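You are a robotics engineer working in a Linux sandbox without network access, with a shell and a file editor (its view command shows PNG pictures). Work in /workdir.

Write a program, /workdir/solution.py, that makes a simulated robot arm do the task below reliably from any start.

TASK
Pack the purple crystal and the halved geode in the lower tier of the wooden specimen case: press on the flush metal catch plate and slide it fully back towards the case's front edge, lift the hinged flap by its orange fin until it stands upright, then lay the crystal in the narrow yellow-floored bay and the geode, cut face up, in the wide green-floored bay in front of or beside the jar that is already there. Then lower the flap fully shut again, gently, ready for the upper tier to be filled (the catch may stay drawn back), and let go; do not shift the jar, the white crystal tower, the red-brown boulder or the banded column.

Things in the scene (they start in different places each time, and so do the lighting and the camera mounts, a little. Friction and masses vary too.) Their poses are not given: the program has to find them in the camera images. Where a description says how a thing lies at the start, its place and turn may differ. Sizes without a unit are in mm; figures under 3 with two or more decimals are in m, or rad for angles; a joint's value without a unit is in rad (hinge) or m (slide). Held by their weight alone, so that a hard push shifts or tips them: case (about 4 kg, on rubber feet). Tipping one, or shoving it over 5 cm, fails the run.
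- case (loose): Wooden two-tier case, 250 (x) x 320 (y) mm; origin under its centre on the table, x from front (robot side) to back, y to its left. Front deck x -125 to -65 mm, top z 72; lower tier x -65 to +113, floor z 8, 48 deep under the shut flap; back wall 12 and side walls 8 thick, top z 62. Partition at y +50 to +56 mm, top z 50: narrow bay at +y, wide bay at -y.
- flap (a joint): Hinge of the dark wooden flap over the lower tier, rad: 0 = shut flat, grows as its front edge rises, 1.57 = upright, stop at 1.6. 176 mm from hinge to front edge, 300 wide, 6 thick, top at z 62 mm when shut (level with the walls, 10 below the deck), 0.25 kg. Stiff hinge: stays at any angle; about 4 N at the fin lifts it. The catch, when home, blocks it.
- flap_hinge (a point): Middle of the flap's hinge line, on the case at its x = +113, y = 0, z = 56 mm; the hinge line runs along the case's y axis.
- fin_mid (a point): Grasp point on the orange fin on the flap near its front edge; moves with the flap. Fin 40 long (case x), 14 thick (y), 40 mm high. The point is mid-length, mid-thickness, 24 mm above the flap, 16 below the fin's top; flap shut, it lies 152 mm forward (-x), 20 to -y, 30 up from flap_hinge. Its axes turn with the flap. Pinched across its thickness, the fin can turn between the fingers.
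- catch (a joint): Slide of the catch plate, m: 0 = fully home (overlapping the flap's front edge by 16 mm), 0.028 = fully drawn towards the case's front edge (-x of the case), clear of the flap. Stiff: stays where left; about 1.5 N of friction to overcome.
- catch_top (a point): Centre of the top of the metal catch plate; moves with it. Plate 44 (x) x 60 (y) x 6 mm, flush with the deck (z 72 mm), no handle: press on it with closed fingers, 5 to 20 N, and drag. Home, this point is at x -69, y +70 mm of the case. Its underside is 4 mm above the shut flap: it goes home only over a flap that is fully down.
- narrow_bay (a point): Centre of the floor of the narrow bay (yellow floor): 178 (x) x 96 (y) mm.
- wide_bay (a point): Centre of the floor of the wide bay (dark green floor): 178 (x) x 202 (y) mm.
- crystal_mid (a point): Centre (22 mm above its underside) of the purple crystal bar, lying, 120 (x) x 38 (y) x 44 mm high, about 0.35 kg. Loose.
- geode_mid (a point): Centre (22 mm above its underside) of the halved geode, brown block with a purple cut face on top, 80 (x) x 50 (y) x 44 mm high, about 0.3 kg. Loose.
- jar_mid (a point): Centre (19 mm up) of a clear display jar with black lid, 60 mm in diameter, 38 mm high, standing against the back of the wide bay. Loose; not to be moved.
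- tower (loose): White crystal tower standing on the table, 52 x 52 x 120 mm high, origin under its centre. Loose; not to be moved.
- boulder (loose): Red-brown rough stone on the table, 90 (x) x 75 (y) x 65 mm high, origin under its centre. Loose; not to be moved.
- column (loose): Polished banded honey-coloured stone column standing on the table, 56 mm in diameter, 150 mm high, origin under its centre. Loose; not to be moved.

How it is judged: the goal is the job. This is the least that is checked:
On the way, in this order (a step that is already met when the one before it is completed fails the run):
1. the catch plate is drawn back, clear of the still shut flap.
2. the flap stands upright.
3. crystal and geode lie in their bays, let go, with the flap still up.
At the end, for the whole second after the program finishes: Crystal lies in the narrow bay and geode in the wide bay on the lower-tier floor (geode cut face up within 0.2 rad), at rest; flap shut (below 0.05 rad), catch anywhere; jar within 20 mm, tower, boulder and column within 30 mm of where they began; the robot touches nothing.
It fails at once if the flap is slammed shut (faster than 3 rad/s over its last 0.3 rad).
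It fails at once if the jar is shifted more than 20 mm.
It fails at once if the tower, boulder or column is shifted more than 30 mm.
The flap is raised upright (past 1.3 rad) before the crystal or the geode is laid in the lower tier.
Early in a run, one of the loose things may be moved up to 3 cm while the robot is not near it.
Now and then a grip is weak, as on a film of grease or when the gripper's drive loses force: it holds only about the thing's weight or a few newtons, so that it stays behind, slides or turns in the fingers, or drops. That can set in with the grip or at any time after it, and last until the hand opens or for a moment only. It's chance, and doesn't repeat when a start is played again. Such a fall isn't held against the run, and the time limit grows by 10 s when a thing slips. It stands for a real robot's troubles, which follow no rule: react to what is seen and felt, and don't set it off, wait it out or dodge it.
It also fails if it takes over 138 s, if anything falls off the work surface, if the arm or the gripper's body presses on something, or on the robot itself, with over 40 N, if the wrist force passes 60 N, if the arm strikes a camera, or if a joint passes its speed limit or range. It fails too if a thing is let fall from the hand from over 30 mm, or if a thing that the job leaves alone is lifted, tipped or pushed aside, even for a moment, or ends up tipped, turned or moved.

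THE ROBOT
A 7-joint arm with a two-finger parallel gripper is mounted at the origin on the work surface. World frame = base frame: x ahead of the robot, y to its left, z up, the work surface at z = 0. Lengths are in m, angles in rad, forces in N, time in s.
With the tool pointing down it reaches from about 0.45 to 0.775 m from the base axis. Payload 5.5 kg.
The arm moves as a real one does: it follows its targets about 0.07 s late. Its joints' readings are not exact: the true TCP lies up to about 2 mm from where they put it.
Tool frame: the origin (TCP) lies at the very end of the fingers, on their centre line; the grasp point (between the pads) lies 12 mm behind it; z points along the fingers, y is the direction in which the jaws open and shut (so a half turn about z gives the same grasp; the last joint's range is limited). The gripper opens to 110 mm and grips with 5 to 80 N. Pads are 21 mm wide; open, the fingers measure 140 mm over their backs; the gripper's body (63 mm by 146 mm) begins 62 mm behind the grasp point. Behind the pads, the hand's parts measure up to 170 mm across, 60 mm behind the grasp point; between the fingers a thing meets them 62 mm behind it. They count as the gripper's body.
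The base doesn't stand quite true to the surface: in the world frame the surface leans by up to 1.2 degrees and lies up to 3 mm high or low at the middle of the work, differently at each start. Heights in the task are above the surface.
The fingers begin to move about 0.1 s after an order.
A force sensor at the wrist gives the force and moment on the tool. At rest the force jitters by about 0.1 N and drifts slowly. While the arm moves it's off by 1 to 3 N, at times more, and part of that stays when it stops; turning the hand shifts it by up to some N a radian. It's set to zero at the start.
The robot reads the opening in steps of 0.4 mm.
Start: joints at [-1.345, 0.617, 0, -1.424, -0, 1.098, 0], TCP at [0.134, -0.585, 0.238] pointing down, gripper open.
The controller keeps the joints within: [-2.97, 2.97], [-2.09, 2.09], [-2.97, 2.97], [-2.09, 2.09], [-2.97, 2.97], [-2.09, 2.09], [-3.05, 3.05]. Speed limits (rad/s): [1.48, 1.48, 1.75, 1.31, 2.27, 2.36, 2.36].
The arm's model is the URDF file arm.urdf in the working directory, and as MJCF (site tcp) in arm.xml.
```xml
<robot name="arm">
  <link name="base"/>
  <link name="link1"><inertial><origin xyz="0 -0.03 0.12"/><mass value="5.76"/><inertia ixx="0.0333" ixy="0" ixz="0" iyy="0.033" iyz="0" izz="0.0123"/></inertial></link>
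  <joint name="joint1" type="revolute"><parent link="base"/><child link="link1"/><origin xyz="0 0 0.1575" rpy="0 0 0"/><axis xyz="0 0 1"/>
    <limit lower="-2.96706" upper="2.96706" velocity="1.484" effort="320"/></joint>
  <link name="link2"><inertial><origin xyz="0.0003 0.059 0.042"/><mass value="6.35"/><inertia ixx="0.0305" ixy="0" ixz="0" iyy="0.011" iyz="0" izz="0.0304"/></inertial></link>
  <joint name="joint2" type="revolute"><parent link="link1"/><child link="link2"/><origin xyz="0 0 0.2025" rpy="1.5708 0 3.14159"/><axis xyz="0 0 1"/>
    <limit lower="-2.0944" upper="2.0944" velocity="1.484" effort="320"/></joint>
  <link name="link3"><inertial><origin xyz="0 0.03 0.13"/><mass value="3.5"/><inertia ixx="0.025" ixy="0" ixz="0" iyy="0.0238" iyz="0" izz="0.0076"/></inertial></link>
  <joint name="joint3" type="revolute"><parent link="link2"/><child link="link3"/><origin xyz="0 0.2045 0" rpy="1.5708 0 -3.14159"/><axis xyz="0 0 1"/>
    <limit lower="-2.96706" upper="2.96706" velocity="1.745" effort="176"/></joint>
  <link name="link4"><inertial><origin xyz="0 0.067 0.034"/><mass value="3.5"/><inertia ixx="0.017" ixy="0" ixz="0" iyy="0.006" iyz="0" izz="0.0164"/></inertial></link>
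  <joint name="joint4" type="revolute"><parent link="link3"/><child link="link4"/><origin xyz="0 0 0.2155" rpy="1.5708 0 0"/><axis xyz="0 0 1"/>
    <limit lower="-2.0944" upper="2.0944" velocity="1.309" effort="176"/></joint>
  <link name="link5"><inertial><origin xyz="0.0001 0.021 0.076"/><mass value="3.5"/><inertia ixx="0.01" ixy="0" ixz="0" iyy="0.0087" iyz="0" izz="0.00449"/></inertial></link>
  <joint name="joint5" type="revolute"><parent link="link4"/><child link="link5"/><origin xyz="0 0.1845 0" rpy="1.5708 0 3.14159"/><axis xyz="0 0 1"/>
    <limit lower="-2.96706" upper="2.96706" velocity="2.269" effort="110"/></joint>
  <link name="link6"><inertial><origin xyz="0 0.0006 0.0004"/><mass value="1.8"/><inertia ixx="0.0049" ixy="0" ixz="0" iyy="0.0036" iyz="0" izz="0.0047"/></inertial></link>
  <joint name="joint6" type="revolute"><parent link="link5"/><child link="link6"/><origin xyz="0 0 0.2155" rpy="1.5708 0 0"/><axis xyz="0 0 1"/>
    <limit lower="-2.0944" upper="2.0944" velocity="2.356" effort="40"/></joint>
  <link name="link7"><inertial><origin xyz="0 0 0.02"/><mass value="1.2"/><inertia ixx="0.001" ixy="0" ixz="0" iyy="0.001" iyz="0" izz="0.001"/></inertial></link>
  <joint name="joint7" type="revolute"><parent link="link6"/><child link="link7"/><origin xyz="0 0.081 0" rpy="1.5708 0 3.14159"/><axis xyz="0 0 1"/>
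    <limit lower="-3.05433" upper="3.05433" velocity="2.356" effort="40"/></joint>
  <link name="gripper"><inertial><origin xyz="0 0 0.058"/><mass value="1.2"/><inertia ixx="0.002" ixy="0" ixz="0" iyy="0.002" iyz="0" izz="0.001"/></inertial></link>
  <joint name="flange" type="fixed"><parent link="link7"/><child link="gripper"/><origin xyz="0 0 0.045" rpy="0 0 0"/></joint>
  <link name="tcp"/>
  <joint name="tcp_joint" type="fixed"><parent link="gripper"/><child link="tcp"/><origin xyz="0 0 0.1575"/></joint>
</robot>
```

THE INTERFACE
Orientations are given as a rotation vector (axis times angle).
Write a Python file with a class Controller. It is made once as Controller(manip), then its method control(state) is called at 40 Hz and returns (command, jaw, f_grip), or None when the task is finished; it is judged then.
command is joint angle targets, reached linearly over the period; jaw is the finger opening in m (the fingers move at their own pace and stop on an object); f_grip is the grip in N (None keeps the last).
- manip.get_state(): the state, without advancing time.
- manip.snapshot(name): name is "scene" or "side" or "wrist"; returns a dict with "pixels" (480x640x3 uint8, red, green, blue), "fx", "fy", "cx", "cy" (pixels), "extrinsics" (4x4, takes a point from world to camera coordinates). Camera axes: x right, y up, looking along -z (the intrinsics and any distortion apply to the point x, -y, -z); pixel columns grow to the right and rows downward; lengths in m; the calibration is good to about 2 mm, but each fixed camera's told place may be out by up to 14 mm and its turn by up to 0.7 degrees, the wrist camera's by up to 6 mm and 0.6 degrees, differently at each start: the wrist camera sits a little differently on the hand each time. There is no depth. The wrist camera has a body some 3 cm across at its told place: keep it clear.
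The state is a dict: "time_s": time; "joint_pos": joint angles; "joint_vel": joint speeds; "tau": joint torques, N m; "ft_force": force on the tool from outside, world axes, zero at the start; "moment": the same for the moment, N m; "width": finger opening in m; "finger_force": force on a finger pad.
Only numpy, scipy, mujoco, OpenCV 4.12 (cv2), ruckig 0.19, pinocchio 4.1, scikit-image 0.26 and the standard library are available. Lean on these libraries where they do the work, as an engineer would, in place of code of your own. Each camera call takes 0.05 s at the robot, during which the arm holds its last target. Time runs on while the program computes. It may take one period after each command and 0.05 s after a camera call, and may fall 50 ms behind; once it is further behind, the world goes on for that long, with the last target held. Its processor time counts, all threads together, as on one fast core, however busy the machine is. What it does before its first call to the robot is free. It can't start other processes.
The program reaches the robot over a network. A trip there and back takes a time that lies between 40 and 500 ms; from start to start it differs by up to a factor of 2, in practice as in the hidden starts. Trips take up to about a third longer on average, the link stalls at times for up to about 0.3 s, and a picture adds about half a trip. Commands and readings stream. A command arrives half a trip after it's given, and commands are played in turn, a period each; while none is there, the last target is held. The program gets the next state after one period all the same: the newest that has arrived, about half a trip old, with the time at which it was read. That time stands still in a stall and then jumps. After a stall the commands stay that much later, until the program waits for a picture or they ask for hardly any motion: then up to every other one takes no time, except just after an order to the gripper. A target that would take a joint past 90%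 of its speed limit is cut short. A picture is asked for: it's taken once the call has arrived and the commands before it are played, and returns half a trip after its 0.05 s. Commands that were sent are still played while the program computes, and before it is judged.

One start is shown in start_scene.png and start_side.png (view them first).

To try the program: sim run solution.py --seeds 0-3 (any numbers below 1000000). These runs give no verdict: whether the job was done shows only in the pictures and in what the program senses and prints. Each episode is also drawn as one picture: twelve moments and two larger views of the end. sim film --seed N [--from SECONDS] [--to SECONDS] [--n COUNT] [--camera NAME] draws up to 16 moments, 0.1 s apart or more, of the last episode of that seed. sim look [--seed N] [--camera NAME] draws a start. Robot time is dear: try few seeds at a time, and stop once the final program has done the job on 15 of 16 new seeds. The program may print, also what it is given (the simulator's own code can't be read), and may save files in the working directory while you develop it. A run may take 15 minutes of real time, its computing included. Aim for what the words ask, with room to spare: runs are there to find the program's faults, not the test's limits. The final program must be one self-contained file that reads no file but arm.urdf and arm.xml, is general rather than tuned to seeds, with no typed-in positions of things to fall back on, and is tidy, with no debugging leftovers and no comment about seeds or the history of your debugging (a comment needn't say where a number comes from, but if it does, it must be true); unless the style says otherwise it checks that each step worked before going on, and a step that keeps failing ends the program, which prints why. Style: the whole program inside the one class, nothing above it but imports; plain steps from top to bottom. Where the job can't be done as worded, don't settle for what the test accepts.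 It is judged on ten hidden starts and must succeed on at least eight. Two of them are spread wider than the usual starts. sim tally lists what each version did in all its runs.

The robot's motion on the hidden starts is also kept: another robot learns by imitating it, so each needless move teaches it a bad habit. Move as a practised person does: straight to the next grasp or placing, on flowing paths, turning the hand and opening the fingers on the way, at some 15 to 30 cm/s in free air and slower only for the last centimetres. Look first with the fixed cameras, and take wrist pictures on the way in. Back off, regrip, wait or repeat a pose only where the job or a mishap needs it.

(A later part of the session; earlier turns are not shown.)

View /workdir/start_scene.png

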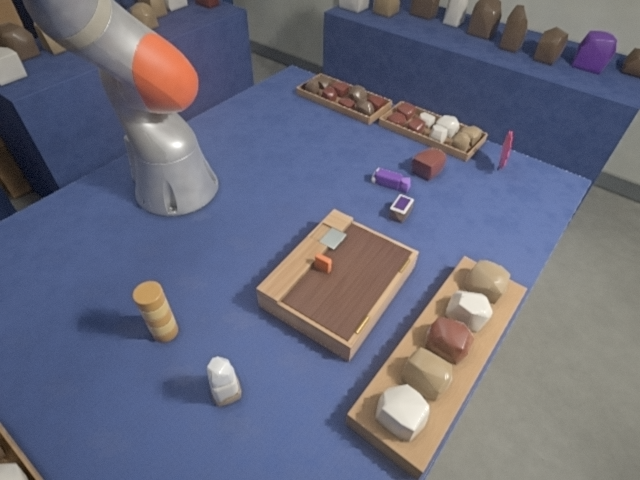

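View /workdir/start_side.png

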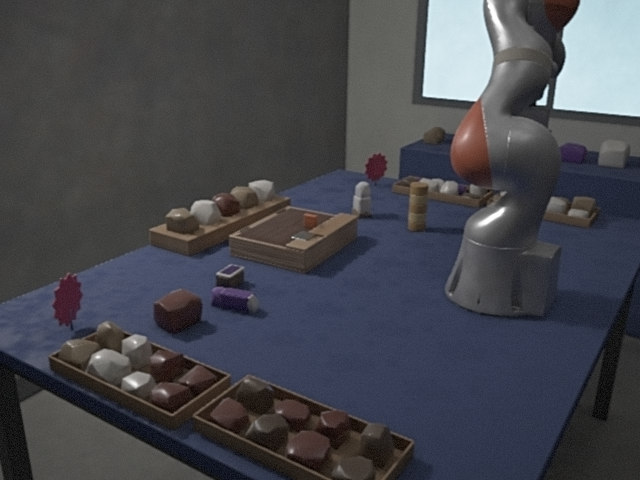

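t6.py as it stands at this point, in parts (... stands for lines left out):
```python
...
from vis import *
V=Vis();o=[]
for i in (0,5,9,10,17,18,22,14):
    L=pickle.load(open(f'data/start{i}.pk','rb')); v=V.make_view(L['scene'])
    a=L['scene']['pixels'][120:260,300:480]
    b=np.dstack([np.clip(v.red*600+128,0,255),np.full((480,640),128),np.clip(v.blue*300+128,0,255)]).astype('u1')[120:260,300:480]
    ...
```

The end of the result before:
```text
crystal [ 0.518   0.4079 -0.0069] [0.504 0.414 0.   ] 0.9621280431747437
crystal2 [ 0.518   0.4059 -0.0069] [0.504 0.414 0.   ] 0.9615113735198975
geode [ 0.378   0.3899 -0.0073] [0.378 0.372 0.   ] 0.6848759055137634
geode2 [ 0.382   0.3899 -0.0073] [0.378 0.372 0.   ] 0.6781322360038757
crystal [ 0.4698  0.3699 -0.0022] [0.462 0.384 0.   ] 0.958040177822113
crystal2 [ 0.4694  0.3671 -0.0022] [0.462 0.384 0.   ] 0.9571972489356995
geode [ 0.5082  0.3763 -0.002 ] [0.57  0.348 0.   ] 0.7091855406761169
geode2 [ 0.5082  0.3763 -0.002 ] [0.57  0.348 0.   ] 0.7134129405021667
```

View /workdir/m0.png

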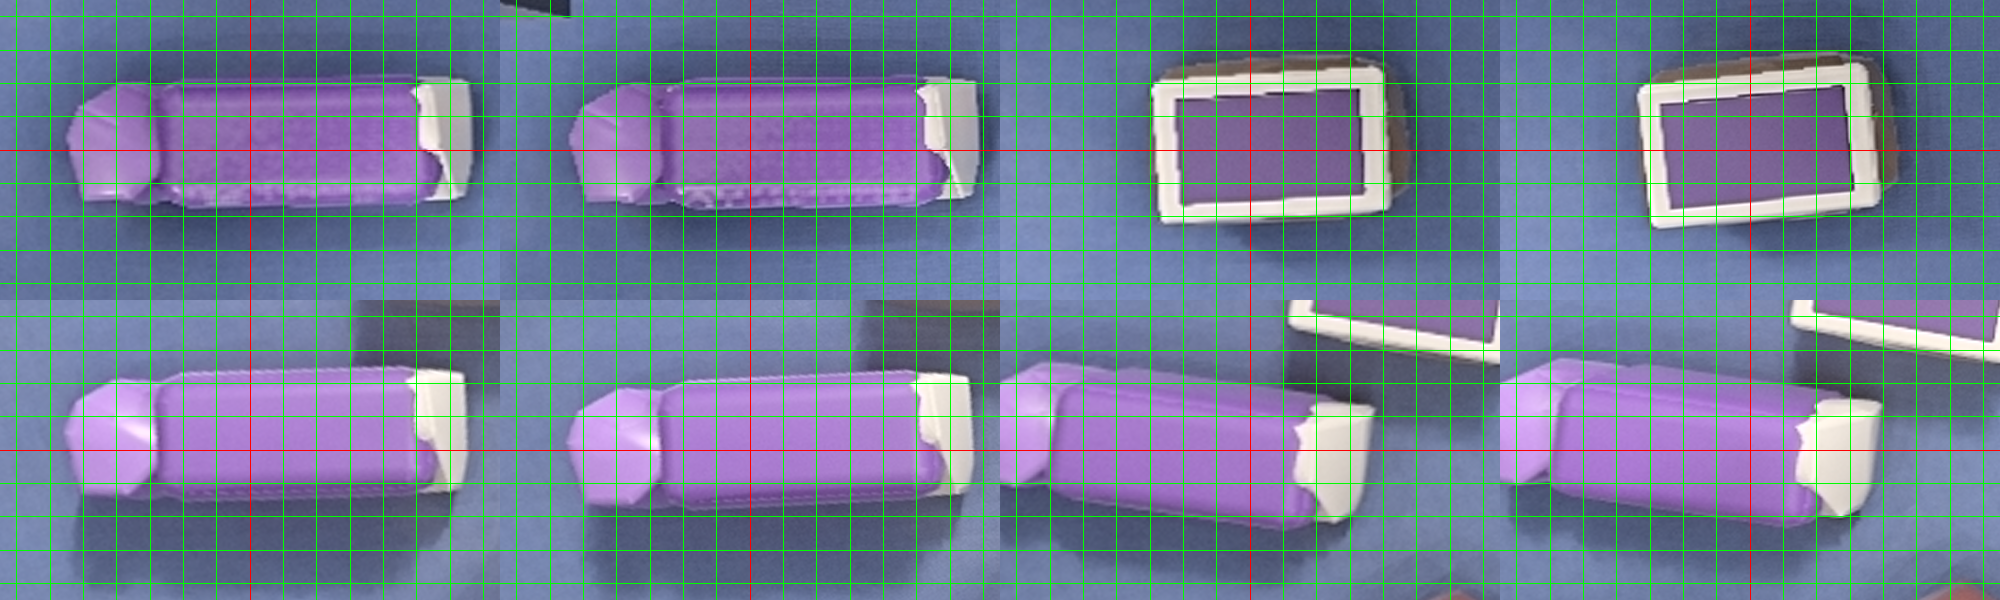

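```bash
cd /workdir; cat > solution.py <<'E'
import itertools
from types import SimpleNamespace

import cv2
import mujoco
import numpy as np
from scipy.ndimage import convolve1d
from scipy.optimize import least_squares, minimize
from scipy.spatial.transform import Rotation


class Controller:
    """Packs the crystal and the geode into the specimen case.

    The steps are generators that yield one command a period. Poses are 4x4 matrices in the world
    frame, a thing's origin is under its centre, and a "part" is the list of corners of a convex solid.
    """

    PERIOD = 0.025
    FAST, SLOW = 0.27, 0.09
    TRIES = 4
    WRIST_BACK = 0.2835  # from the TCP to the wrist centre
    DOWN = np.diag([-1.0, 1, -1])  # tool pointing down, its camera on the +x side
    UPRIGHT, DRAWN, FLOOR = 1.57, 0.028, 0.008

    SIZES = {"case": (0.250, 0.320, 0.067), "crystal": (0.120, 0.038, 0.044), "column": (0.056, 0.056, 0.150),
             "tower": (0.052, 0.052, 0.120), "boulder": (0.090, 0.075, 0.065), "geode": (0.080, 0.050, 0.044),
             "jar": (0.060, 0.060, 0.038)}
    OUTSIDE = ("crystal", "column", "tower", "boulder", "geode")  # in the order in which they are looked for
    BAYS = {"crystal": (0.056, 0.152), "geode": (-0.152, 0.050)}  # span along the case's y

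    # Colours: least hue, greatest hue (degrees), least chroma, greatest chroma.
    COLOURS = {"purple": (35, 85, 0.08, 9), "red": (-30, 15, 0.12, 9), "honey": (-90, -42, 0.15, 9),
               "orange": (-55, -25, 0.44, 9), "wood": (-110, 20, 0, 9), "grey": (-180, 180, 0, 0.11)}
    # What a thing looks like: the colours expected at fractions of its height.
    LAYERS = {"case": [("wood grey", 0.1), ("wood grey", 0.95)],
              "crystal": [("purple", 0.3), ("purple", 0.55), ("purple", 0.8)],
              "column": [("honey", 0.05), ("honey", 0.5), ("honey", 0.98)],
              "tower": [("grey", 0.15), ("grey", 0.5), ("grey", 0.85)],
              "boulder": [("red", 0.2), ("red", 0.5), ("red", 0.8)],
              "geode": [("purple", 1.0), ("purple grey", 1.0), ("purple grey wood", 0.3)],
              "jar": [("grey", 1.0)]}

    def __init__(self, manip):
        cv2.setNumThreads(1)
        self.manip = manip
        self.model = mujoco.MjModel.from_xml_path("arm.xml")
        self.data = mujoco.MjData(self.model)
        self.state = self.joints = self.pose = None  # the last reading; the last command, as joints and as a pose
        self.jaw, self.grip = 0.11, 10.0
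        self.mount = np.eye(4)  # correction to the wrist camera's told place
        self.case, self.flap, self.things = None, 0.0, {}
        self.held = None  # name of the thing in the hand, and its pose in the tool frame
        self.steps = self.job()

    def control(self, state):
        self.state = state
        try:
            return next(self.steps, None)
        except RuntimeError as reason:
            print(f"Stopped: {reason}")
            return None

    # ------------------------------------------------------------------ the job

    def job(self):
        self.joints = np.array(self.state["joint_pos"], float)
        self.pose = self.tool_at(self.joints)
        self.survey()
        self.calibrate_wrist_camera()
        yield from self.approach_case()
        yield from self.draw_catch()
        yield from self.swing_flap(self.UPRIGHT)
        yield from self.pack("crystal")
        yield from self.pack("geode")
        yield from self.swing_flap(0.0)
        yield from self.move((self.raised(self.pose, 0.07), self.FAST))
        print("Done: crystal and geode packed, flap shut.")

    def survey(self):
        """Find everything roughly, with the scene camera."""
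        view = self.look("scene")
        self.case, score = self.search_table(view, "case")
        if score < 0.6:
            raise RuntimeError("the case is not to be seen")
        self.hide(view, self.placed(self.case, self.case_shell()))
        for name in self.OUTSIDE:
            self.things[name], _ = self.search_table(view, name)
            self.hide(view, self.placed(self.things[name], self.thing_parts(name)))

    def calibrate_wrist_camera(self):
        """Work out how the camera sits on the hand from where it sees the open fingers."""
        view = self.make_view(self.manip.snapshot("wrist"))
        hand = self.placed(view.from_world @ self.pose, self.finger_parts(self.state["width"]))
        view.from_world = np.eye(4)
        spread = [0.003] * 3 + [0.005] * 3
        start = self.scan_outline(view, hand, 0.0072)
        self.mount, fit = self.fit_outline(view, view.pixels, hand, start, spread, (3, 2))
        if fit < 0.6:
            raise RuntimeError("the wrist camera does not show the fingers where they should be")

    def approach_case(self):
        """Come in over the case, fingers closing, and measure its pose."""
        self.jaw = 0.0
        for _ in range(self.TRIES):
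            yield from self.travel(self.over_case((0.01, 0, 0.27)))
            view = self.look("wrist")
            rough, _ = self.search(view, "case", self.case, (0.07, 0.07), 0.005, np.linspace(-0.2, 0.2, 11))
            self.case, fit = self.fit_case(view, rough, (0.02, 0.02, 0.006, 0.01, 0.01, 0.05))
            if fit > 0.75:
                self.update_things(view)
                return
        raise RuntimeError("the case's outline cannot be made out")

    def draw_catch(self):
        """Press on the catch plate with closed fingers and drag it to its front stop."""
        slide = 0.0
        for _ in range(self.TRIES):
            rest = self.force()
            lean = self.lean_to_reach((-0.1, 0.07, 0.072))
            tip_edge = 0.0105 * abs(np.sin(lean))
            self.jaw = 0.0
            yield from self.travel(self.hand(self.case, (-0.067 - slide, 0.07, 0.073 + tip_edge), lean=lean), settle=True)
            if (yield from self.touch(rest, force=2.5, lead=0.0006, depth=0.005)):
                drag = -(self.DRAWN - slide + 0.002) * self.case[:3, 0]
                yield from self.move((self.frame(drag) @ self.pose, 0.05))
            yield from self.move((self.raised(self.pose, 0.03), self.FAST),
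                                 (self.over_case((-0.075, 0.025, 0.15)), self.FAST), jaw=0.05)
            view = self.look("wrist")
            self.track_case(view)
            slide, _ = self.best_match(view, "grey", self.catch_part, np.arange(0, 0.0315, 0.001))
            if slide > self.DRAWN - 0.003:
                return
        raise RuntimeError("the catch does not slide back")

    def swing_flap(self, goal):
        """Pinch the fin and lead it round the hinge; the fin turns between the fingers."""
        for _ in range(self.TRIES):
            yield from self.travel(self.at_fin(self.flap), jaw=0.05, settle=True)
            rest = self.force()
            swung = yield from self.close_on(0.014, grip=10)
            if swung:
                arc = [(self.at_fin(angle), 0.15) for angle in np.linspace(self.flap, goal, 17)[1:]]
                swung = yield from self.move(*arc, holding=0.014)
            if swung and goal == 0:
                yield from self.touch(rest, force=6, lead=0.001, depth=0.014)
            yield from self.open_to(0.05)
            if not self.measure_flap(self.look("wrist")):
                yield from self.move((self.raised(self.pose, max(0.27 - self.pose[2, 3], 0.03)), self.FAST),
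                                     (self.over_case((0.05, -0.02, 0.28)), self.FAST))
                view = self.look("wrist")
                self.track_case(view)
                if not self.measure_flap(view):
                    raise RuntimeError("the fin is not to be seen")
            if abs(self.flap - goal) < (0.08 if goal else 0.035):
                return
        raise RuntimeError(f"the flap stays at {self.flap:.2f} rad instead of going to {goal:.2f}")

    def pack(self, name):
        """Fetch a thing from wherever it lies and lay it in its bay."""
        for _ in range(self.TRIES):
            yield from self.find(name)
            if self.in_bay(name):
                return
            if (yield from self.pick(name)) and (yield from self.lay(name)):
                return
        raise RuntimeError(f"the {name} could not be laid in its bay")

    def find(self, name):
        """Come in over a thing, hand turned for the grasp, and measure it and its neighbours."""
        for camera in ("scene", "side", None):
            grasp = self.plan_grasp(name)
            yield from self.travel(self.hover(grasp.pose), jaw=grasp.opening)
            if name in self.update_things(self.look("wrist"), wanted=name):
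                return
            if camera:
                view = self.look(camera)
                for other in self.OUTSIDE:
                    if other != name:
                        self.hide(view, self.placed(self.things[other], self.thing_parts(other)))
                pose, score = self.search_table(view, name)
                if score > 0.3:
                    self.things[name] = pose
        raise RuntimeError(f"the {name} is not to be seen lying the right way up")

    def pick(self, name):
        grasp = self.plan_grasp(name)
        if grasp.gap < 0:
            raise RuntimeError(f"there is no room for the hand around the {name}")
        yield from self.travel(grasp.pose, jaw=grasp.opening, settle=True)
        if not (yield from self.close_on(grasp.width, grip=18)):
            yield from self.open_to(grasp.opening)
            return False
        self.held = name, np.linalg.inv(self.pose) @ self.things.pop(name)
        return True

    def lay(self, name):
        """Carry the thing to its bay, check how it sits in the hand, set it down and let go."""
        width = self.state["width"]
        across = self.apply(np.linalg.inv(self.case), self.plan_placing()[:3, 3])[1]
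        carried = yield from self.travel(self.over_case((-0.05, across, 0.15)), holding=width)
        if carried:
            view = self.look("wrist")
            self.check_hold(view)
            self.hide(view, self.placed(self.pose @ self.held[1], self.thing_parts(name)))
            self.track_case(view)
            if name == "geode":
                self.locate_jar(view)
            rest = self.force()
            carried = yield from self.travel(self.raised(self.plan_placing(), 0.002), holding=width, settle=True)
        if carried:
            yield from self.touch(rest, force=3, lead=0.0012, depth=0.008)
        self.things[name] = self.set_down(name, self.last_held @ self.held[1])
        self.held = None
        if not carried:
            print(f"The {name} slipped from the fingers.")
            return False
        yield from self.open_to(width + 0.012)
        self.things[name], score = self.fit_region(self.look("wrist"), name, self.things[name], (0.004, 0.002, 0, 0, 0, 0.03))
        return score > 0.7 and self.in_bay(name)

    def in_bay(self, name):
        corners = self.apply(np.linalg.inv(self.case) @ self.things[name], self.block(name))
        low, high = self.BAYS[name]
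        return bool(np.all(corners.min(0)[:2] > (-0.069, low - 0.004)) and np.all(corners.max(0) < (0.117, high + 0.004, 0.056)))

    # ------------------------------------------------------------------ choosing hand poses

    def hand(self, base, point, yaw=0.0, lean=0.0):
        """Tool pointing down at a point of `base`; `lean` swings the fingers towards the camera's side."""
        return base @ self.frame(point, (0, 0, yaw)) @ self.frame(turn=(0, np.pi - lean, 0))

    def lean_to_reach(self, point):
        radius = np.hypot(*self.apply(self.case, point)[:2])
        return np.arcsin((radius - np.clip(radius, 0.43, 0.74)) / self.WRIST_BACK)

    def over_case(self, point):
        return self.hand(self.case, point, lean=self.lean_to_reach(point))

    def at_fin(self, angle):
        return self.over_case(self.apply(self.flap_frame(angle), (-0.152, -0.02, 0.03))) @ self.frame((0, 0, 0.012))

    def raised(self, pose, height):
        return self.frame(height * self.case[:3, 2]) @ pose

    def hover(self, grasp):
        pose = self.raised(grasp, 0.21)
        radius = np.hypot(*pose[:2, 3])
        pose[:2, 3] *= np.clip(radius, 0.41, 0.77) / radius
        return pose

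    def plan_grasp(self, name):
        """The grasp from above that leaves the most room for the least turning of the hand."""
        obstacles = self.obstacles(but=name)
        length, breadth, _ = self.SIZES[name]
        now, options = self.to_polar(self.pose)[3], []
        for quarter, spare in itertools.product((0, 2) if length > 0.1 else range(4), (0.026, 0.014)):
            width = length if quarter % 2 else breadth
            shifts = (0, -0.008, 0.008) if quarter % 2 else (0, -0.008, 0.008, -0.016, -0.024)
            choices = list(itertools.product(shifts, (0.012, 0.022)))
            base = self.things[name] @ self.frame(turn=(0, 0, quarter * np.pi / 2))
            poses = np.array([self.hand(base, (shift, 0, height)) for shift, height in choices])
            parts = self.hand_parts(width + spare)
            gaps = np.min([self.gaps(self.raised(poses, up), parts, obstacles).min((1, 2)) for up in (0, 0.06)], 0)
            yaw = self.to_polar(poses[0])[3]
            for (shift, height), pose, gap, reached in zip(choices, poses, gaps, self.reachable(poses)):
                gap = gap if reached and abs(yaw) < 2.9 else gap - 1
                cost = 5 * max(0.014 - gap, 0) + 0.003 * (abs(yaw - now) + abs(yaw)) + 0.8 * abs(shift) + height - 0.8 * spare + 0.3 * width
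                options.append(SimpleNamespace(pose=pose, width=width, opening=width + spare, gap=gap, cost=cost))
        return min(options, key=lambda option: option.cost)

    def plan_placing(self):
        """The hand pose that puts the held thing on its bay's floor with the most room all round."""
        name, in_hand = self.held
        low, high = self.BAYS[name]
        thing_axis = (self.DOWN @ in_hand[:3, :3])[:, 0]
        yaw = np.round(np.arctan2(thing_axis[1], thing_axis[0]) / (np.pi / 2)) * np.pi / 2
        spots = list(itertools.product(np.arange(-0.024, 0.025, 0.004), (0, -0.03, 0.03) if name == "geode" else (0,)))
        poses = np.array([self.case @ self.frame((x, (low + high) / 2 + y, self.FLOOR), (0, 0, yaw)) for x, y in spots]) @ np.linalg.inv(in_hand)
        gaps = self.gaps(poses, self.moving_parts(self.state["width"] + 0.012), self.obstacles()).reshape(len(poses), -1)
        costs = np.maximum(0.022 - gaps, 0) ** 2
        return poses[np.argmin(costs.sum(1) + 0.0005 * np.abs(spots).sum(1) + ~self.reachable(poses))]

    # ------------------------------------------------------------------ moving

    def travel(self, goal, jaw=None, holding=None, settle=False):
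        """Go to `goal` by the shortest route that keeps clear; with `settle`, end on a slow straight descent."""
        start, obstacles = self.pose, self.obstacles()
        parts = self.moving_parts(holding or max(self.jaw, jaw or 0))
        ends = self.gaps(np.array([start, goal]), parts, obstacles).min(0)
        needed = np.minimum(ends - 0.3 * np.abs(ends) - 0.001, 0.025)
        last = [(self.raised(goal, 0.025), self.FAST), (goal, self.SLOW)] if settle else [(goal, self.FAST)]
        entry = last[0][0]
        middle = self.from_polar(np.array([self.to_polar(start) + self.to_polar(entry)]) / 2)[0]
        beside = np.copysign(0.22, self.apply(np.linalg.inv(self.case), middle[:3, 3])[1])
        routes = []
        for level in (0.0, 0.07, 0.1, 0.125, 0.15, 0.18, 0.21, 0.25, 0.28):
            out, back = (self.raised(pose, max(level - pose[2, 3], 0)) for pose in (start, entry))
            round_flap = middle.copy()
            round_flap[:3, 3] = self.apply(self.case, (-0.03, beside, (out[2, 3] + back[2, 3]) / 2))
            routes += [[out, back], [out, round_flap, back]]
        routes.sort(key=lambda route: np.linalg.norm(np.diff([pose[:3, 3] for pose in (start, *route, entry)], axis=0), axis=1).sum())
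        best, most = None, -np.inf
        for route in routes:
            legs = [(pose, self.FAST) for pose in route] + last
            poses = self.from_polar(self.path(legs)[::3])
            room = (self.gaps(poses, parts, obstacles) - needed).min() - (not self.reachable(poses).all())
            if room > most:
                best, most = legs, room
            if room >= 0:
                break
        if most < -0.02:
            raise RuntimeError("there is no clear way for the hand")
        return (yield from self.move(*best, jaw=jaw, holding=holding))

    def move(self, *legs, jaw=None, holding=None):
        """Flow through (pose, speed) legs. If the width `holding` is lost, ease to a stop and return False."""
        track = self.path(legs)
        bottom = self.pose[2, 3]
        for index, pose in enumerate(self.from_polar(track)):
            if jaw is not None and (pose[2, 3] > bottom + 0.065 or index > len(track) / 2):
                self.jaw = jaw
            yield self.command(pose)
            if holding and self.state["width"] < holding - 0.006:
                easing = index + np.cumsum(np.linspace(1, 0, 11)[1:])
                for pose in self.from_polar(self.resample(track, np.arange(len(track)), easing)):
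                    yield self.command(pose)
                return False
            if holding:
                self.last_held = self.tool_at(self.state["joint_pos"])
        return True

    def path(self, legs):
        """One row of polar coordinates a period: the legs at their speeds, with corners and ends rounded off."""
        nodes, speeds = [self.to_polar(self.pose)], []
        for pose, speed in legs:
            nodes += list(np.linspace(nodes[-1], self.to_polar(pose), 9)[1:])
            speeds += [speed] * 8
        nodes = np.array(nodes)
        poses = self.from_polar(nodes)
        spans = np.max([np.linalg.norm(np.diff(poses[:, :3, 3], axis=0), axis=1) / speeds,
                        np.abs(np.diff(nodes[:, 3:], axis=0)).max(1) / 1.6,
                        np.abs(np.diff(self.elbow(poses))) / 0.9], axis=0)
        times = np.r_[0, np.cumsum(spans)] / self.PERIOD
        window = np.hanning(19)
        track = self.resample(nodes, times, np.arange(-7, times[-1] + 9))
        return convolve1d(track, window / window.sum(), axis=0, mode="nearest")

    def touch(self, rest, force, lead, depth):
        """Sink until `force` is felt. The arm is stiff and its readings come late, so the command never
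        runs more than `lead` ahead of the last reading; that bounds the press."""
        start, up, sunk = self.pose, self.case[:3, 2], 0.0
        for _ in range(round(10 / self.PERIOD)):
            reached = (start[:3, 3] - self.tool_at(self.state["joint_pos"])[:3, 3]) @ up
            if reached > -0.002 and (self.state["ft_force"] - rest) @ up > force:
                return True
            if reached > depth:
                break
            sunk = max(sunk, reached + lead)
            yield self.command(self.raised(start, -sunk))
        return False

    def close_on(self, width, grip):
        """Close gently; True if the fingers stop on something of about this width."""
        self.grip = grip
        for self.jaw in np.linspace(self.jaw, width - 0.004, 8):
            yield self.command(self.pose)
        self.jaw = 0.0
        for _ in range(round(1.5 / self.PERIOD)):
            yield self.command(self.pose)
            if self.state["width"] < width - 0.008:
                return False
            if self.state["width"] < width + 0.004 and self.state["finger_force"] > 0.7 * grip:
                return True
        return self.state["width"] < width + 0.008

    def open_to(self, width):
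        self.jaw = width
        for _ in range(9):
            yield self.command(self.pose)

    def force(self):
        return np.array(self.manip.get_state()["ft_force"])

    # ------------------------------------------------------------------ kinematics

    def command(self, pose):
        """Joint targets for a pose near the last one; joint 3 stays put, which keeps the elbow up."""
        jacobian, free = np.zeros((6, 7)), [0, 1, 3, 4, 5, 6]
        for _ in range(3):
            now = self.tool_at(self.joints)
            error = np.r_[pose[:3, 3] - now[:3, 3], np.cross(now[:3, :3].T, pose[:3, :3].T).sum(0) / 2]
            mujoco.mj_comPos(self.model, self.data)
            mujoco.mj_jacSite(self.model, self.data, jacobian[:3], jacobian[3:], 0)
            self.joints[free] += np.linalg.solve(jacobian[:, free], error)
        self.pose = pose
        return self.joints.copy(), self.jaw, self.grip

    def tool_at(self, joints):
        self.data.qpos[:] = joints
        mujoco.mj_kinematics(self.model, self.data)
        pose = np.eye(4)
        pose[:3, :3], pose[:3, 3] = self.data.site_xmat[0].reshape(3, 3), self.data.site_xpos[0]
        return pose

    def elbow(self, poses):
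        """Bend of the elbow, from the triangle of upper arm (0.42) and forearm (0.4) on the shoulder (0.36 up)."""
        wrist = poses[:, :3, 3] - self.WRIST_BACK * poses[:, :3, 2] - (0, 0, 0.36)
        return np.arccos(np.clip((np.sum(wrist ** 2, 1) - 0.42 ** 2 - 0.4 ** 2) / (2 * 0.42 * 0.4), -1, 1))

    def reachable(self, poses):
        bend = self.elbow(poses)
        return (bend > 0.3) & (bend < 2.08)

    def to_polar(self, pose):
        """Radius, bearing and height about the base, then the hand's yaw from that bearing, its pitch and roll."""
        x, y, z = pose[:3, 3]
        bearing = np.arctan2(y, x)
        turn = self.frame(turn=(0, 0, -bearing))[:3, :3] @ pose[:3, :3] @ self.DOWN
        return np.r_[np.hypot(x, y), bearing, z, Rotation.from_matrix(turn).as_euler("ZYX")]

    def from_polar(self, track):
        radius, bearing, z, yaw, pitch, roll = track.T
        poses = np.tile(np.eye(4), (len(track), 1, 1))
        poses[:, :3, :3] = Rotation.from_euler("ZYX", np.c_[yaw + bearing, pitch, roll]).as_matrix() @ self.DOWN
        poses[:, :3, 3] = np.c_[radius * np.cos(bearing), radius * np.sin(bearing), z]
        return poses

    # ------------------------------------------------------------------ shapes and clearances

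    def finger_parts(self, width):
        """What the wrist camera sees of the hand: the palm, the pads and the fingers behind them."""
        parts = [self.box((-0.0217, 0.0217), (-0.073, 0.073), (-0.10, -0.074))]
        for side in (-1, 1):
            parts.append(self.box((-0.0105, 0.0105), side * (width / 2 + np.array([0, 0.003])), (-0.0265, 0)))
            parts.append(self.box((-0.0105, 0.0105), side * (width / 2 + np.array([0.003, 0.0145])), (-0.074, 0)))
        return parts

    def hand_parts(self, width):
        """What must keep clear: the fingers, the gripper's body, the camera and the wrist."""
        body = max(0.073, width / 2 + 0.03)
        return [*(self.box((-0.0105, 0.0105), side * (width / 2 + np.array([0, 0.015])), (-0.072, 0)) for side in (-1, 1)),
                self.box((-0.0315, 0.0315), (-body, body), (-0.16, -0.072)),
                self.box((-0.086, -0.05), (-0.042, -0.005), (-0.16, -0.118)),
                self.box((-0.06, 0.06), (-0.06, 0.06), (-0.3, -0.16))]

    def moving_parts(self, width):
        return self.hand_parts(width) + ([self.apply(self.held[1], self.block(self.held[0]))] if self.held else [])

    def case_shell(self):
        return [self.box((-0.125, -0.065), (-0.16, 0.16), (0.002, 0.072)), self.box((-0.065, 0.125), (-0.16, 0.16), (0.002, 0.062))]

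    def case_walls(self):
        return [self.case_shell()[0], self.box((0.113, 0.125), (-0.16, 0.16), (0, 0.062)),
                self.box((-0.065, 0.113), (0.152, 0.16), (0, 0.062)), self.box((-0.065, 0.113), (-0.16, -0.152), (0, 0.062)),
                self.box((-0.065, 0.113), (0.05, 0.056), (0, 0.05))]

    def flap_frame(self, angle):
        return self.frame((0.113, 0, 0.056), (0, angle, 0))

    def flap_part(self, angle):
        return self.apply(self.flap_frame(angle), self.box((-0.176, 0), (-0.15, 0.15), (0, 0.006)))

    def fin_part(self, angle):
        return self.apply(self.flap_frame(angle), self.box((-0.172, -0.132), (-0.027, -0.013), (0.006, 0.046)))

    def catch_part(self, slide):
        return self.box((-0.091 - slide, -0.047 - slide), (0.04, 0.1), (0.0719, 0.072))

    def block(self, name):
        length, breadth, height = self.SIZES[name]
        return self.box((-length / 2, length / 2), (-breadth / 2, breadth / 2), (0, height))

    def thing_parts(self, name):
        """A box, or for the things whose turn is not measured three boxes that make a hexagon round them."""
        radius = {"column": 0.028, "tower": 0.032, "jar": 0.03}.get(name)
        if radius is None:
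            return [self.block(name)]
        bar = self.box((-radius, radius), (-0.58 * radius, 0.58 * radius), (0, self.SIZES[name][2]))
        return [self.apply(self.frame(turn=(0, 0, turn * np.pi / 3)), bar) for turn in range(3)]

    def gem_part(self, name):
        """The purple and white portion: the geode's cut face with its rim, or the whole bevelled crystal."""
        if name == "geode":
            return self.box((-0.035, 0.035), (-0.021, 0.021), (0.0439, 0.044))
        return np.vstack([self.box((-0.06, 0.06), (-0.011, 0.011), (0.012, 0.032)), self.box((-0.05, 0.05), (-0.019, 0.019), (0.006, 0.038)),
                          self.box((-0.05, 0.05), (-0.013, 0.013), (0, 0.044))])

    def obstacles(self, but=None):
        parts = self.placed(self.case, self.case_walls() + [self.flap_part(self.flap), self.fin_part(self.flap)])
        for name, pose in self.things.items():
            if name != but:
                parts += self.placed(pose, self.thing_parts(name))
        return parts

    @staticmethod
    def gaps(poses, parts, obstacles):
        """Gap between boxes along their best separating face normal, indexed [pose, part, obstacle]."""
        def centres_and_edges(corners):
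            corners = np.array(corners)
            return corners.mean(1), (corners[:, [4, 2, 1]] - corners[:, :1]) / 2
        centres, edges = centres_and_edges(parts)
        centres = centres @ poses[:, :3, :3].transpose(0, 2, 1) + poses[:, None, :3, 3]
        edges = (edges @ poses[:, None, :3, :3].transpose(0, 1, 3, 2))[:, :, None]
        other_centres, other_edges = centres_and_edges(obstacles)
        apart = (centres[:, :, None] - other_centres)[..., None]
        overlap = np.abs(edges @ other_edges.transpose(0, 2, 1))
        gaps = []
        for own, reach in ((edges, overlap.sum(-1)), (other_edges, overlap.sum(-2))):
            size = np.linalg.norm(own, axis=-1)
            gaps.append(((np.abs(own @ apart)[..., 0] - reach) / size - size).max(-1))
        return np.maximum(*gaps)

    def set_down(self, name, pose):
        """The pose laid level on what is under its middle: the table, the floor, the deck or the walls."""
        local = np.linalg.inv(self.case) @ pose
        x, y = local[:2, 3]
        level = self.frame((x, y, 0), (0, 0, np.arctan2(local[1, 0], local[0, 0])))
        if abs(x) < 0.125 and abs(y) < 0.16:
            walls = self.case_walls()
            under = self.gaps(level[None], [self.block(name)], walls)[0, 0] < -0.005
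            level[2, 3] = max([self.FLOOR] + [wall[:, 2].max() for wall in itertools.compress(walls, under)])
        return self.case @ level

    # ------------------------------------------------------------------ measuring

    def search_table(self, view, name):
        """Look for a thing all over the table in front of the robot."""
        if name == "case":
            return self.search(view, name, self.frame((0.48, 0, 0)), (0.29, 0.6), 0.01, np.linspace(-0.6, 0.6, 21))
        return self.search(view, name, self.frame((0.48, 0, 0)), (0.29, 0.6), 0.006, self.turns(name, 10))

    def turns(self, name, count):
        length, breadth, _ = self.SIZES[name]
        return [0.0] if length == breadth else np.arange(count) * np.pi / count

    def update_things(self, view, wanted=None):
        """Look for each thing near where it was last known to be; returns the names of those seen."""
        seen = []
        for name in self.OUTSIDE:
            gem = name in self.BAYS
            if not gem:
                self.hide(view, self.placed(self.case, [self.catch_part(self.DRAWN), self.catch_part(0), self.flap_part(self.flap)]))
            within = 0.09 if name == wanted else 0.055
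            clear = view if gem else self.without_case(view)
            pose, score = self.search(clear, name, self.set_down(name, self.things[name]), (within, within), 0.003, self.turns(name, 16))
            if score > 0.4 and gem:
                for _ in range(2):
                    pose, score = self.fit_region(view, name, self.set_down(name, pose), (0.004, 0.004, 0, 0, 0, 0.08))
                score -= 0.3
            if score > 0.4:
                self.things[name] = self.set_down(name, pose)
                seen.append(name)
            self.hide(view, self.placed(self.things[name], self.thing_parts(name)))
        return seen

    def without_case(self, view):
        clear = SimpleNamespace(**vars(view))
        self.hide(clear, self.placed(self.case, self.case_shell()))
        return clear

    def fit_case(self, view, start, spread):
        warmth = view.pixels[..., 0] - view.pixels[..., 2]
        return self.fit_outline(view, warmth, self.case_shell() + [self.flap_part(self.flap)], start, spread, (12, 5, 2))

    def track_case(self, view):
        """Follow the case if it has moved on the table."""
        best, most = self.case, 0.6
        for shift in sorted(itertools.product(np.linspace(-0.03, 0.03, 7), repeat=2), key=np.linalg.norm):
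            pose, fit = self.fit_case(view, self.case @ self.frame((*shift, 0)), (0.005, 0.005, 1e-4, 1e-4, 1e-4, 0.01))
            if fit > most + 0.05:
                best, most = pose, fit
            if most > 0.8:
                break
        self.case = best

    def measure_flap(self, view):
        angle, share = self.best_match(view, "orange", self.fin_part, np.arange(-0.02, 1.63, 0.01))
        if share > 0.6:
            self.flap = np.clip(angle, 0, 1.6)
        return share > 0.6

    def locate_jar(self, view):
        back = self.case @ self.frame((0.075, -0.051, self.FLOOR))
        pose, score = self.search(view, "jar", back, (0.015, 0.072), 0.003, [0.0])
        if score > 0.15:
            self.things["jar"] = pose

    def check_hold(self, view):
        """Take account of it if the held thing has slid or turned between the fingers."""
        name, in_hand = self.held
        grasp = self.frame((0, 0, -0.012))
        part = self.apply(np.linalg.inv(grasp) @ in_hand, self.gem_part(name))
        pose, _ = self.fit_part(view, part, self.pose @ grasp, (0.006, 0, 0.006, 0, 0.15, 0))
        slip = np.linalg.inv(self.pose @ grasp) @ pose
        if np.linalg.norm(slip[:3, 3]) > 0.005 or abs(slip[0, 2]) > 0.12:
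            self.held = name, grasp @ slip @ np.linalg.inv(grasp) @ in_hand

    # ------------------------------------------------------------------ pictures

    def look(self, camera):
        view = self.make_view(self.manip.snapshot(camera))
        if camera == "wrist":
            view.from_world = self.mount @ view.from_world
            self.hide(view, self.placed(self.pose, self.finger_parts(max(self.jaw, self.manip.get_state()["width"]))))
        return view

    @staticmethod
    def make_view(shot):
        """Hue and chroma come from the log ratios of red and blue to green, which shade does not change.
        `open` is 0 where something already accounted for blocks the view."""
        pixels = shot["pixels"].astype(np.float32)
        red, green, blue = cv2.split(cv2.log(cv2.GaussianBlur(pixels, (3, 3), 0.6) + 8))
        chroma, hue = cv2.cartToPolar(green - red, green - blue, angleInDegrees=True)
        return SimpleNamespace(pixels=pixels, chroma=chroma, hue=hue - 180, open=np.ones(hue.shape, np.float32),
                               lens=np.array([[shot["fx"], 0, shot["cx"]], [0, shot["fy"], shot["cy"]], [0, 0, 1]]),
                               from_world=np.diag([1.0, -1, -1, 1]) @ shot["extrinsics"])

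    def project(self, view, points):
        rays = self.apply(view.from_world, points) @ view.lens.T
        return rays[..., :2] / np.maximum(rays[..., 2:], 0.01)

    def silhouette(self, view, parts):
        mask = np.zeros(view.hue.shape, np.uint8)
        for part in parts:
            cv2.fillConvexPoly(mask, cv2.convexHull((self.project(view, part) * 16).astype(np.int32)), 1, shift=4)
        return mask

    def hide(self, view, parts):
        view.open = view.open * (1 - cv2.dilate(self.silhouette(view, parts), np.ones((5, 5), np.uint8)))

    def evidence(self, view, colours, against):
        """1 where a pixel has one of the colours, -`against` where it has another, 0 where it is hidden."""
        found = False
        for low, high, least, most in map(self.COLOURS.get, colours.split()):
            found = found | (view.hue >= low) & (view.hue <= high) & (view.chroma >= least) & (view.chroma < most)
        return np.where(found, view.open, -against * view.open)

    def cover(self, view, evidence, part):
        """Sum of the evidence over a part's silhouette."""
        mask = self.silhouette(view, [part])
        return cv2.mean(evidence, mask)[0] * cv2.countNonZero(mask)

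    def share(self, view, evidence, part):
        """The share of a part's visible pixels that have its colour."""
        return self.cover(view, np.maximum(evidence, 0), part) / max(self.cover(view, view.open, part), 1000)

    def best_match(self, view, colours, part_at, values):
        """The value of one of the case's joints that best explains the picture."""
        evidence = self.evidence(view, colours, 1)
        best = max(values, key=lambda value: self.cover(view, evidence, self.apply(self.case, part_at(value))))
        return best, self.share(view, evidence, self.apply(self.case, part_at(best)))

    def search(self, view, name, base, extent, cell, yaws):
        """Warp the picture into plans of the table at a thing's heights and match its footprint in them."""
        length, breadth, height = self.SIZES[name]
        rim, reach = int(0.7 * max(length, breadth) / cell), (np.array(extent) / cell).astype(int)
        left, bottom = -(reach + rim) * cell
        plans = []
        for colours, level in self.LAYERS[name]:
            plane = np.array([[cell, 0, left], [0, cell, bottom], [0, 0, level * height], [0, 0, 1]])
            plans.append(cv2.warpPerspective(self.evidence(view, colours, 0.4), view.lens @ view.from_world[:3] @ base @ plane,
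                                             2 * (reach + rim) + 1, flags=cv2.INTER_LINEAR | cv2.WARP_INVERSE_MAP))
        plan = np.mean(plans, 0)
        y, x = np.mgrid[-rim:rim + 1, -rim:rim + 1] * cell
        inset = 0 if name == "case" else 0.005
        best, most = base, -1
        for yaw in yaws:
            along, across = x * np.cos(yaw) + y * np.sin(yaw), y * np.cos(yaw) - x * np.sin(yaw)
            stamp = np.clip((np.minimum(length / 2 - abs(along), breadth / 2 - abs(across)) - inset) / cell + 0.5, 0, 1)
            _, score, _, at = cv2.minMaxLoc(cv2.matchTemplate(plan, (stamp / stamp.sum()).astype(np.float32), cv2.TM_CCORR))
            if score > most:
                best, most = base @ self.frame([*(at - reach) * cell, 0], (0, 0, yaw)), score
        return best, most

    def fit_region(self, view, name, start, steps):
        return self.fit_part(view, self.gem_part(name), start, steps)

    def fit_part(self, view, part, start, steps):
        """Shift and turn a part, along the axes with a non-zero step, to cover the purple and white pixels."""
        evidence = self.evidence(view, "purple grey", 1)
        basis = np.diag(steps)[np.nonzero(steps)]
        def moved(amounts):
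            return start @ self.frame(*np.split(amounts @ basis, 2))
        simplex = np.vstack([np.zeros(len(basis)), np.eye(len(basis))])
        result = minimize(lambda amounts: -self.cover(view, evidence, self.apply(moved(amounts), part)), simplex[0],
                          method="Nelder-Mead", options={"initial_simplex": simplex, "xatol": 0.04, "fatol": np.inf})
        return moved(result.x), self.share(view, evidence, self.apply(moved(result.x), part))

    def outline(self, view, parts):
        """Points along the visible outline of the parts, with their outward normals in the picture."""
        points, normals = [], []
        for part in parts:
            flat = self.project(view, part)
            hull = cv2.convexHull(flat.astype(np.float32), returnPoints=False)[:, 0]
            for i, j in zip(hull, np.roll(hull, -1)):
                run = flat[j] - flat[i]
                count = min(int(np.hypot(*run) / 4), 60)
                points.append(np.linspace(part[i], part[j], count + 2)[1:-1])
                normals.append(np.tile([run[1], -run[0]], (count, 1)) / np.hypot(*run))
        points, normals = np.vstack(points), np.vstack(normals)
        free = cv2.erode(view.open, np.ones((7, 7))) * (1 - self.silhouette(view, parts))
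        keep = self.sample(free, self.project(view, points)[:, None] + normals[:, None] * [[2.5], [6]]).min(1) > 0.99
        return points[keep], normals[keep]

    def scan_outline(self, view, parts, within):
        """The shift of the parts that puts their outline on the strongest edges."""
        slope = np.hypot(cv2.Sobel(view.pixels, -1, 1, 0), cv2.Sobel(view.pixels, -1, 0, 1)).sum(2)
        slope = cv2.GaussianBlur(np.sqrt(slope), (0, 0), 1.2)
        shifts = np.array(list(itertools.product(np.linspace(-within, within, 17), repeat=3)))
        trials = self.project(view, self.outline(view, parts)[0][::2] + shifts[:, None])
        return self.frame(shifts[self.sample(slope, trials).sum(1).argmax()])

    def fit_outline(self, view, image, parts, start, spread, reaches):
        """Pull the parts' outline onto the edges within each reach (pixels) in turn; `spread` is how far the pose
        is expected to be out. Returns the pose and the share of the outline that lies on an edge."""
        def moved(amounts):
            return start @ self.frame(*np.split(amounts * spread, 2))
        def offsets(amounts):
            return np.sum((self.project(view, self.apply(moved(amounts), points)) - origins) * normals, 1) - found
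        def misfit(amounts):
            return np.r_[0.4 * np.arcsinh(2 * offsets(amounts)[sharp]), amounts]
        amounts = np.zeros(6)
        for reach in reaches:
            points, normals = self.outline(view, self.placed(moved(amounts), parts))
            if len(points) < 10:
                return start, 0.0
            origins, points = self.project(view, points), self.apply(np.linalg.inv(moved(amounts)), points)
            steps = np.arange(-reach - 1, reach + 1.1, 0.5)
            profiles = np.atleast_3d(self.sample(image, origins[:, None] + normals[:, None] * steps[:, None]))
            contrast = np.linalg.norm(profiles[:, 4:] - profiles[:, :-4], axis=2).astype(float)
            weights = contrast ** 6 + 1e-9
            found, sharp = weights @ steps[2:-2] / weights.sum(1), contrast.max(1) > 15
            amounts = least_squares(misfit, amounts, method="lm", xtol=1e-3, ftol=1e-3).x
        return moved(amounts), np.mean(sharp & (np.abs(offsets(amounts)) < 1.5))

    # ------------------------------------------------------------------ small helpers

    @staticmethod
    def frame(xyz=(0, 0, 0), turn=(0, 0, 0)):
        pose = np.eye(4)
        pose[:3, :3], pose[:3, 3] = cv2.Rodrigues(np.array(turn, float))[0], xyz
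        return pose

    @staticmethod
    def apply(pose, points):
        return np.asarray(points) @ pose[:3, :3].T + pose[:3, 3]

    def placed(self, pose, parts):
        return [self.apply(pose, part) for part in parts]

    @staticmethod
    def box(x, y, z):
        return np.array(list(itertools.product(x, y, z)), float)

    @staticmethod
    def sample(image, at):
        return cv2.remap(image, at.astype(np.float32), None, cv2.INTER_LINEAR)

    @staticmethod
    def resample(rows, times, at):
        return np.column_stack([np.interp(at, times, column) for column in rows.T])
E
cat > devtail.py <<'E'

import time as _t, pickle as _pk, inspect as _in, os as _os
Base=Controller
np.set_printoptions(precision=1,suppress=True,linewidth=170)
class Controller(Base):
    def __init__(s,m):
        super().__init__(m); s.log=[]; s.tr=[]; s.id=None; s.peak=0
    def P(s,*a): print(f"{s.state['time_s']:6.2f}",*a)
    def L(s,p,base=None):
        l=np.linalg.inv(s.case if base is None else base)@p; return f"{l[:3,3]*1e3} y{np.degrees(np.arctan2(l[1,0],l[0,0])):.1f}"
    def control(s,st):
        s.tr.append(np.r_[st['time_s'],st['ft_force'],st['width'],st['finger_force'],s.tool_at(st['joint_pos'])[:3,3],st['joint_pos']])
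        try: r=super().control(st)
        except Exception: s.save(); raise
        if r is None: s.save()
        return r
    def save(s): _pk.dump((s.log,np.array(s.tr)),open(f'data/r_{s.id}.pk','wb'))
    def look(s,c):
        v=super().look(c)
        if s.id is None: s.id=f'{abs(v.from_world[0,3]):.5f}'; print('id',s.id)
        s.log.append(dict(tag=_in.currentframe().f_back.f_code.co_name,png=cv2.imencode('.png',v.pixels.astype('u1'),[cv2.IMWRITE_PNG_COMPRESSION,0])[1],lens=v.lens,from_world=v.from_world,open=np.packbits(v.open>0),pose=s.pose,case=s.case,flap=s.flap,things=dict(s.things),held=s.held,t=s.state['time_s'],jaw=s.jaw,state=dict(s.state)))
        if len(s.log)>1: s.log[-2]['after']=(s.log[-1]['case'],)
        return v
    def fit_case(s,v,st,sp):
        p,q=super().fit_case(v,st,sp); s.P('case',s.L(p),f'q{q:.2f}', (f'world {p[:3,3]*1e3} {np.degrees(Rotation.from_matrix(p[:3,:3]).as_rotvec())}' if sp[0]>.01 else '')); return p,q
    def update_things(s,v,wanted=None):
        old=dict(s.things); r=super().update_things(v,wanted); s.P('seen',*[f'{n}{(s.things[n]-old[n])[:2,3]*1e3}' for n in r]); return r
    def best_match(s,v,c,*a):
        r=super().best_match(v,c,*a); s.P('match',c,f'{r[0]:.3f} {r[1]:.2f}'); return r
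    def touch(s,rest,force,lead,depth):
        p=s.pose; t=s.state['time_s']; r=yield from super().touch(rest,force,lead,depth)
        s.P('touch',r,f"sunk {(p-s.pose)[2,3]*1e3:.1f} F{s.state['ft_force']-rest} dt {s.state['time_s']-t:.1f}"); return r
    def close_on(s,w,grip):
        r=yield from super().close_on(w,grip); s.P('close',r,f"{s.state['width']*1e3:.1f} ff{s.state['finger_force']:.1f} F{s.state['ft_force']}"); return r
    def pick(s,n):
        g=s.plan_grasp(n); s.P('grasp',n,s.L(g.pose,s.things[n]),f'open {g.opening:.3f} gap {g.gap*1e3:.0f} yaw {s.to_polar(g.pose)[3]:.2f} now {s.to_polar(s.pose)[3]:.2f}')
        return (yield from super().pick(n))
    def fit_part(s,v,part,st,steps):
        p,q=super().fit_part(v,part,st,steps)
        if steps[0]!=steps[1]: l=np.linalg.inv(st)@p; s.P('hold' if steps[2] else 'laid',l[:3,3]*1e3,np.degrees(Rotation.from_matrix(l[:3,:3]).as_rotvec()),f'q{q:.2f}',s.L(p))
        return p,q
    def locate_jar(s,v):
        super().locate_jar(v); s.P('jar',s.L(s.things['jar']) if 'jar' in s.things else None)
    def move(s,*legs,**k):
        r=yield from super().move(*legs,**k)
        if not r: s.P('LOST',s.L(s.last_held))
        return r
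E
cat > dev.sh <<'E'
cat solution.py devtail.py $2 > dev.py; sim run dev.py --seeds $1 | tee last.txt | grep -v "drawn, picture"
python3 - <<'F'
import re,os
for m in re.finditer(r'seed (\d+):(?:(?!\nseed ).)*?id (\S+)',open('last.txt').read(),re.S):
    if os.path.exists(f'data/r_{m[2]}.pk'): os.replace(f'data/r_{m[2]}.pk',f'data/run{m[1]}.pk')
F
E
cat > t8.py <<'E'
import pickle,time
from solution import *
np.set_printoptions(precision=3,suppress=True,linewidth=150)
class M:
    def snapshot(s,n): return L[n]
for i in range(24):
    L=pickle.load(open(f'data/start{i}.pk','rb')); V=Controller(M()); V.state=L['st']; V.joints=np.array(V.state['joint_pos']); V.pose=V.tool_at(V.joints)
    t=time.process_time(); V.survey(); V.calibrate_wrist_camera(); t1=time.process_time()
    V.flap=1.57; V.pose=V.at_fin(1.57); s=''
    old=pickle.load(open('data/lay.pk','rb'))[i]
    s+=f"{max(np.linalg.norm((V.things[n]-old[n])[:2,3]) for n in V.things)*1e3:.0f} "
    for n in('crystal','geode'):
        g=V.plan_grasp(n); l=np.linalg.inv(V.things[n])@g.pose
        V.held=n,np.linalg.inv(g.pose)@V.things.pop(n); V.state['width']=g.width; p=V.plan_placing(); pg=V.gaps(p[None],V.moving_parts(g.width+.012),V.obstacles()).min()
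        s+=f'{n} gap {g.gap*1e3:5.0f} open {g.opening:.3f} {l[:3,3]} yaw {V.to_polar(g.pose)[3]:5.2f} place {(np.linalg.inv(V.case)@p)[:3,3]} {pg*1e3:.0f} | '; V.held=None
    print(i,s,round(t1-t,2),round(time.process_time()-t1,2))
E
python3 t8.py
```

```text
0 8 crystal gap    13 open 0.064 [0.016 0.    0.012] yaw -1.77 place [-0.     0.104  0.02 ] 8 | geode gap    54 open 0.076 [ 0.    -0.     0.012] yaw -1.31 place [ 0.    -0.051  0.02 ] 25 |  1.72 0.05
1 8 crystal gap    22 open 0.064 [0.    0.    0.022] yaw  0.14 place [0.012 0.104 0.03 ] 8 | geode gap    38 open 0.076 [ 0.    -0.     0.012] yaw -0.07 place [ 0.    -0.051  0.02 ] 25 |  0.22 0.04
2 8 crystal gap    40 open 0.064 [0.    0.    0.012] yaw  0.64 place [0.012 0.104 0.02 ] 8 | geode gap    28 open 0.076 [0.    0.    0.012] yaw  0.85 place [ 0.    -0.051  0.02 ] 25 |  0.51 0.04
3 0 crystal gap    40 open 0.064 [-0.     0.     0.012] yaw  1.38 place [0.012 0.104 0.02 ] 8 | geode gap    15 open 0.076 [-0.008  0.     0.012] yaw  0.75 place [-0.008 -0.051  0.02 ] 25 |  0.24 0.04
4 6 crystal gap    22 open 0.064 [0.    0.    0.012] yaw  0.54 place [0.012 0.104 0.02 ] 8 | geode gap    96 open 0.076 [0.    0.    0.012] yaw  0.46 place [-0.    -0.051  0.02 ] 25 |  0.17 0.04
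5 6 crystal gap   125 open 0.064 [-0.     0.     0.012] yaw  1.14 place [0.012 0.104 0.02 ] 8 | geode gap    40 open 0.076 [0.    0.    0.012] yaw  0.37 place [ 0.    -0.051  0.02 ] 25 |  0.18 0.04
6 6 crystal gap    23 open 0.064 [ 0.    -0.     0.012] yaw -0.79 place [0.012 0.104 0.02 ] 8 | geode gap    55 open 0.076 [0.    0.    0.012] yaw  1.50 place [ 0.    -0.051  0.02 ] 25 |  0.25 0.04
7 6 crystal gap    37 open 0.064 [-0.    -0.     0.012] yaw  1.04 place [0.012 0.104 0.02 ] 8 | geode gap    60 open 0.076 [0.    0.    0.012] yaw  1.22 place [ 0.    -0.051  0.02 ] 25 |  0.32 0.04
8 13 crystal gap    27 open 0.064 [0.    0.    0.012] yaw -1.89 place [0.012 0.104 0.02 ] 8 | geode gap    96 open 0.076 [0.    0.    0.012] yaw  1.44 place [ 0.    -0.051  0.02 ] 25 |  0.17 0.04
9 8 crystal gap    18 open 0.064 [-0.     0.     0.012] yaw  0.27 place [0.012 0.104 0.02 ] 8 | geode gap    39 open 0.076 [0.    0.    0.012] yaw -1.48 place [-0.    -0.051  0.02 ] 25 |  0.19 0.06
10 0 crystal gap    44 open 0.064 [0.    0.    0.012] yaw  0.77 place [0.012 0.104 0.02 ] 8 | geode gap    44 open 0.106 [-0.     0.     0.012] yaw  0.01 place [ 0.    -0.051  0.02 ] 27 |  0.18 0.04
11 6 crystal gap    39 open 0.064 [0.    0.    0.012] yaw  0.88 place [0.012 0.104 0.02 ] 8 | geode gap    59 open 0.076 [0.    0.    0.012] yaw -0.77 place [ 0.    -0.051  0.02 ] 25 |  0.21 0.04
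12 0 crystal gap    22 open 0.064 [0.    0.    0.012] yaw  0.29 place [0.012 0.104 0.02 ] 8 | geode gap    24 open 0.076 [-0.     0.     0.012] yaw -1.49 place [-0.    -0.051  0.02 ] 25 |  0.18 0.04
13 8 crystal gap    81 open 0.064 [ 0.    -0.     0.012] yaw -1.58 place [0.012 0.104 0.02 ] 8 | geode gap    26 open 0.106 [0.    0.    0.012] yaw -0.61 place [ 0.    -0.051  0.02 ] 27 |  0.35 0.04
14 6 crystal gap    24 open 0.064 [-0.    -0.     0.012] yaw -0.07 place [0.012 0.104 0.02 ] 8 | geode gap    39 open 0.076 [ 0.    -0.     0.012] yaw  0.08 place [ 0.    -0.051  0.02 ] 25 |  0.31 0.04
15 6 crystal gap    85 open 0.064 [-0.    -0.     0.012] yaw -0.07 place [0.012 0.104 0.02 ] 8 | geode gap   121 open 0.076 [0.    0.    0.012] yaw -0.84 place [ 0.    -0.051  0.02 ] 25 |  0.19 0.04
16 6 crystal gap    48 open 0.064 [0.    0.    0.012] yaw -0.89 place [0.012 0.104 0.02 ] 8 | geode gap    14 open 0.076 [-0.008  0.     0.012] yaw  0.49 place [-0.008 -0.051  0.02 ] 25 |  0.15 0.04
17 8 crystal gap    65 open 0.064 [0.    0.    0.012] yaw  0.53 place [0.012 0.104 0.02 ] 8 | geode gap   101 open 0.076 [ 0.    -0.     0.012] yaw -1.31 place [-0.    -0.051  0.02 ] 25 |  0.16 0.04
18 8 crystal gap    54 open 0.064 [-0.     0.     0.012] yaw  1.33 place [0.012 0.104 0.02 ] 8 | geode gap   214 open 0.076 [0.    0.    0.012] yaw -0.98 place [ 0.    -0.051  0.02 ] 25 |  0.12 0.04
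19 6 crystal gap    28 open 0.064 [0.    0.    0.012] yaw -0.94 place [0.012 0.104 0.02 ] 8 | geode gap    19 open 0.076 [0.    0.    0.012] yaw -1.03 place [ 0.    -0.051  0.02 ] 25 |  0.14 0.04
20 8 crystal gap    58 open 0.064 [-0.    -0.     0.012] yaw  1.37 place [0.012 0.104 0.02 ] 8 | geode gap    19 open 0.076 [0.    0.    0.012] yaw  2.21 place [-0.    -0.051  0.02 ] 25 |  0.17 0.04
21 0 crystal gap    15 open 0.064 [ 0.016 -0.     0.012] yaw -1.12 place [0.    0.104 0.02 ] 8 | geode gap    26 open 0.076 [0.    0.    0.012] yaw -0.55 place [ 0.    -0.051  0.02 ] 25 |  0.15 0.05
22 0 crystal gap    75 open 0.064 [0.    0.    0.012] yaw -0.46 place [0.012 0.104 0.02 ] 8 | geode gap    30 open 0.076 [-0.     0.     0.012] yaw  1.54 place [-0.    -0.051  0.02 ] 25 |  0.18 0.04
23 6 crystal gap    16 open 0.064 [-0.     0.     0.012] yaw -1.38 place [0.012 0.104 0.02 ] 8 | geode gap    39 open 0.076 [0.    0.    0.012] yaw  0.28 place [ 0.    -0.051  0.02 ] 25 |  0.4 0.07
```

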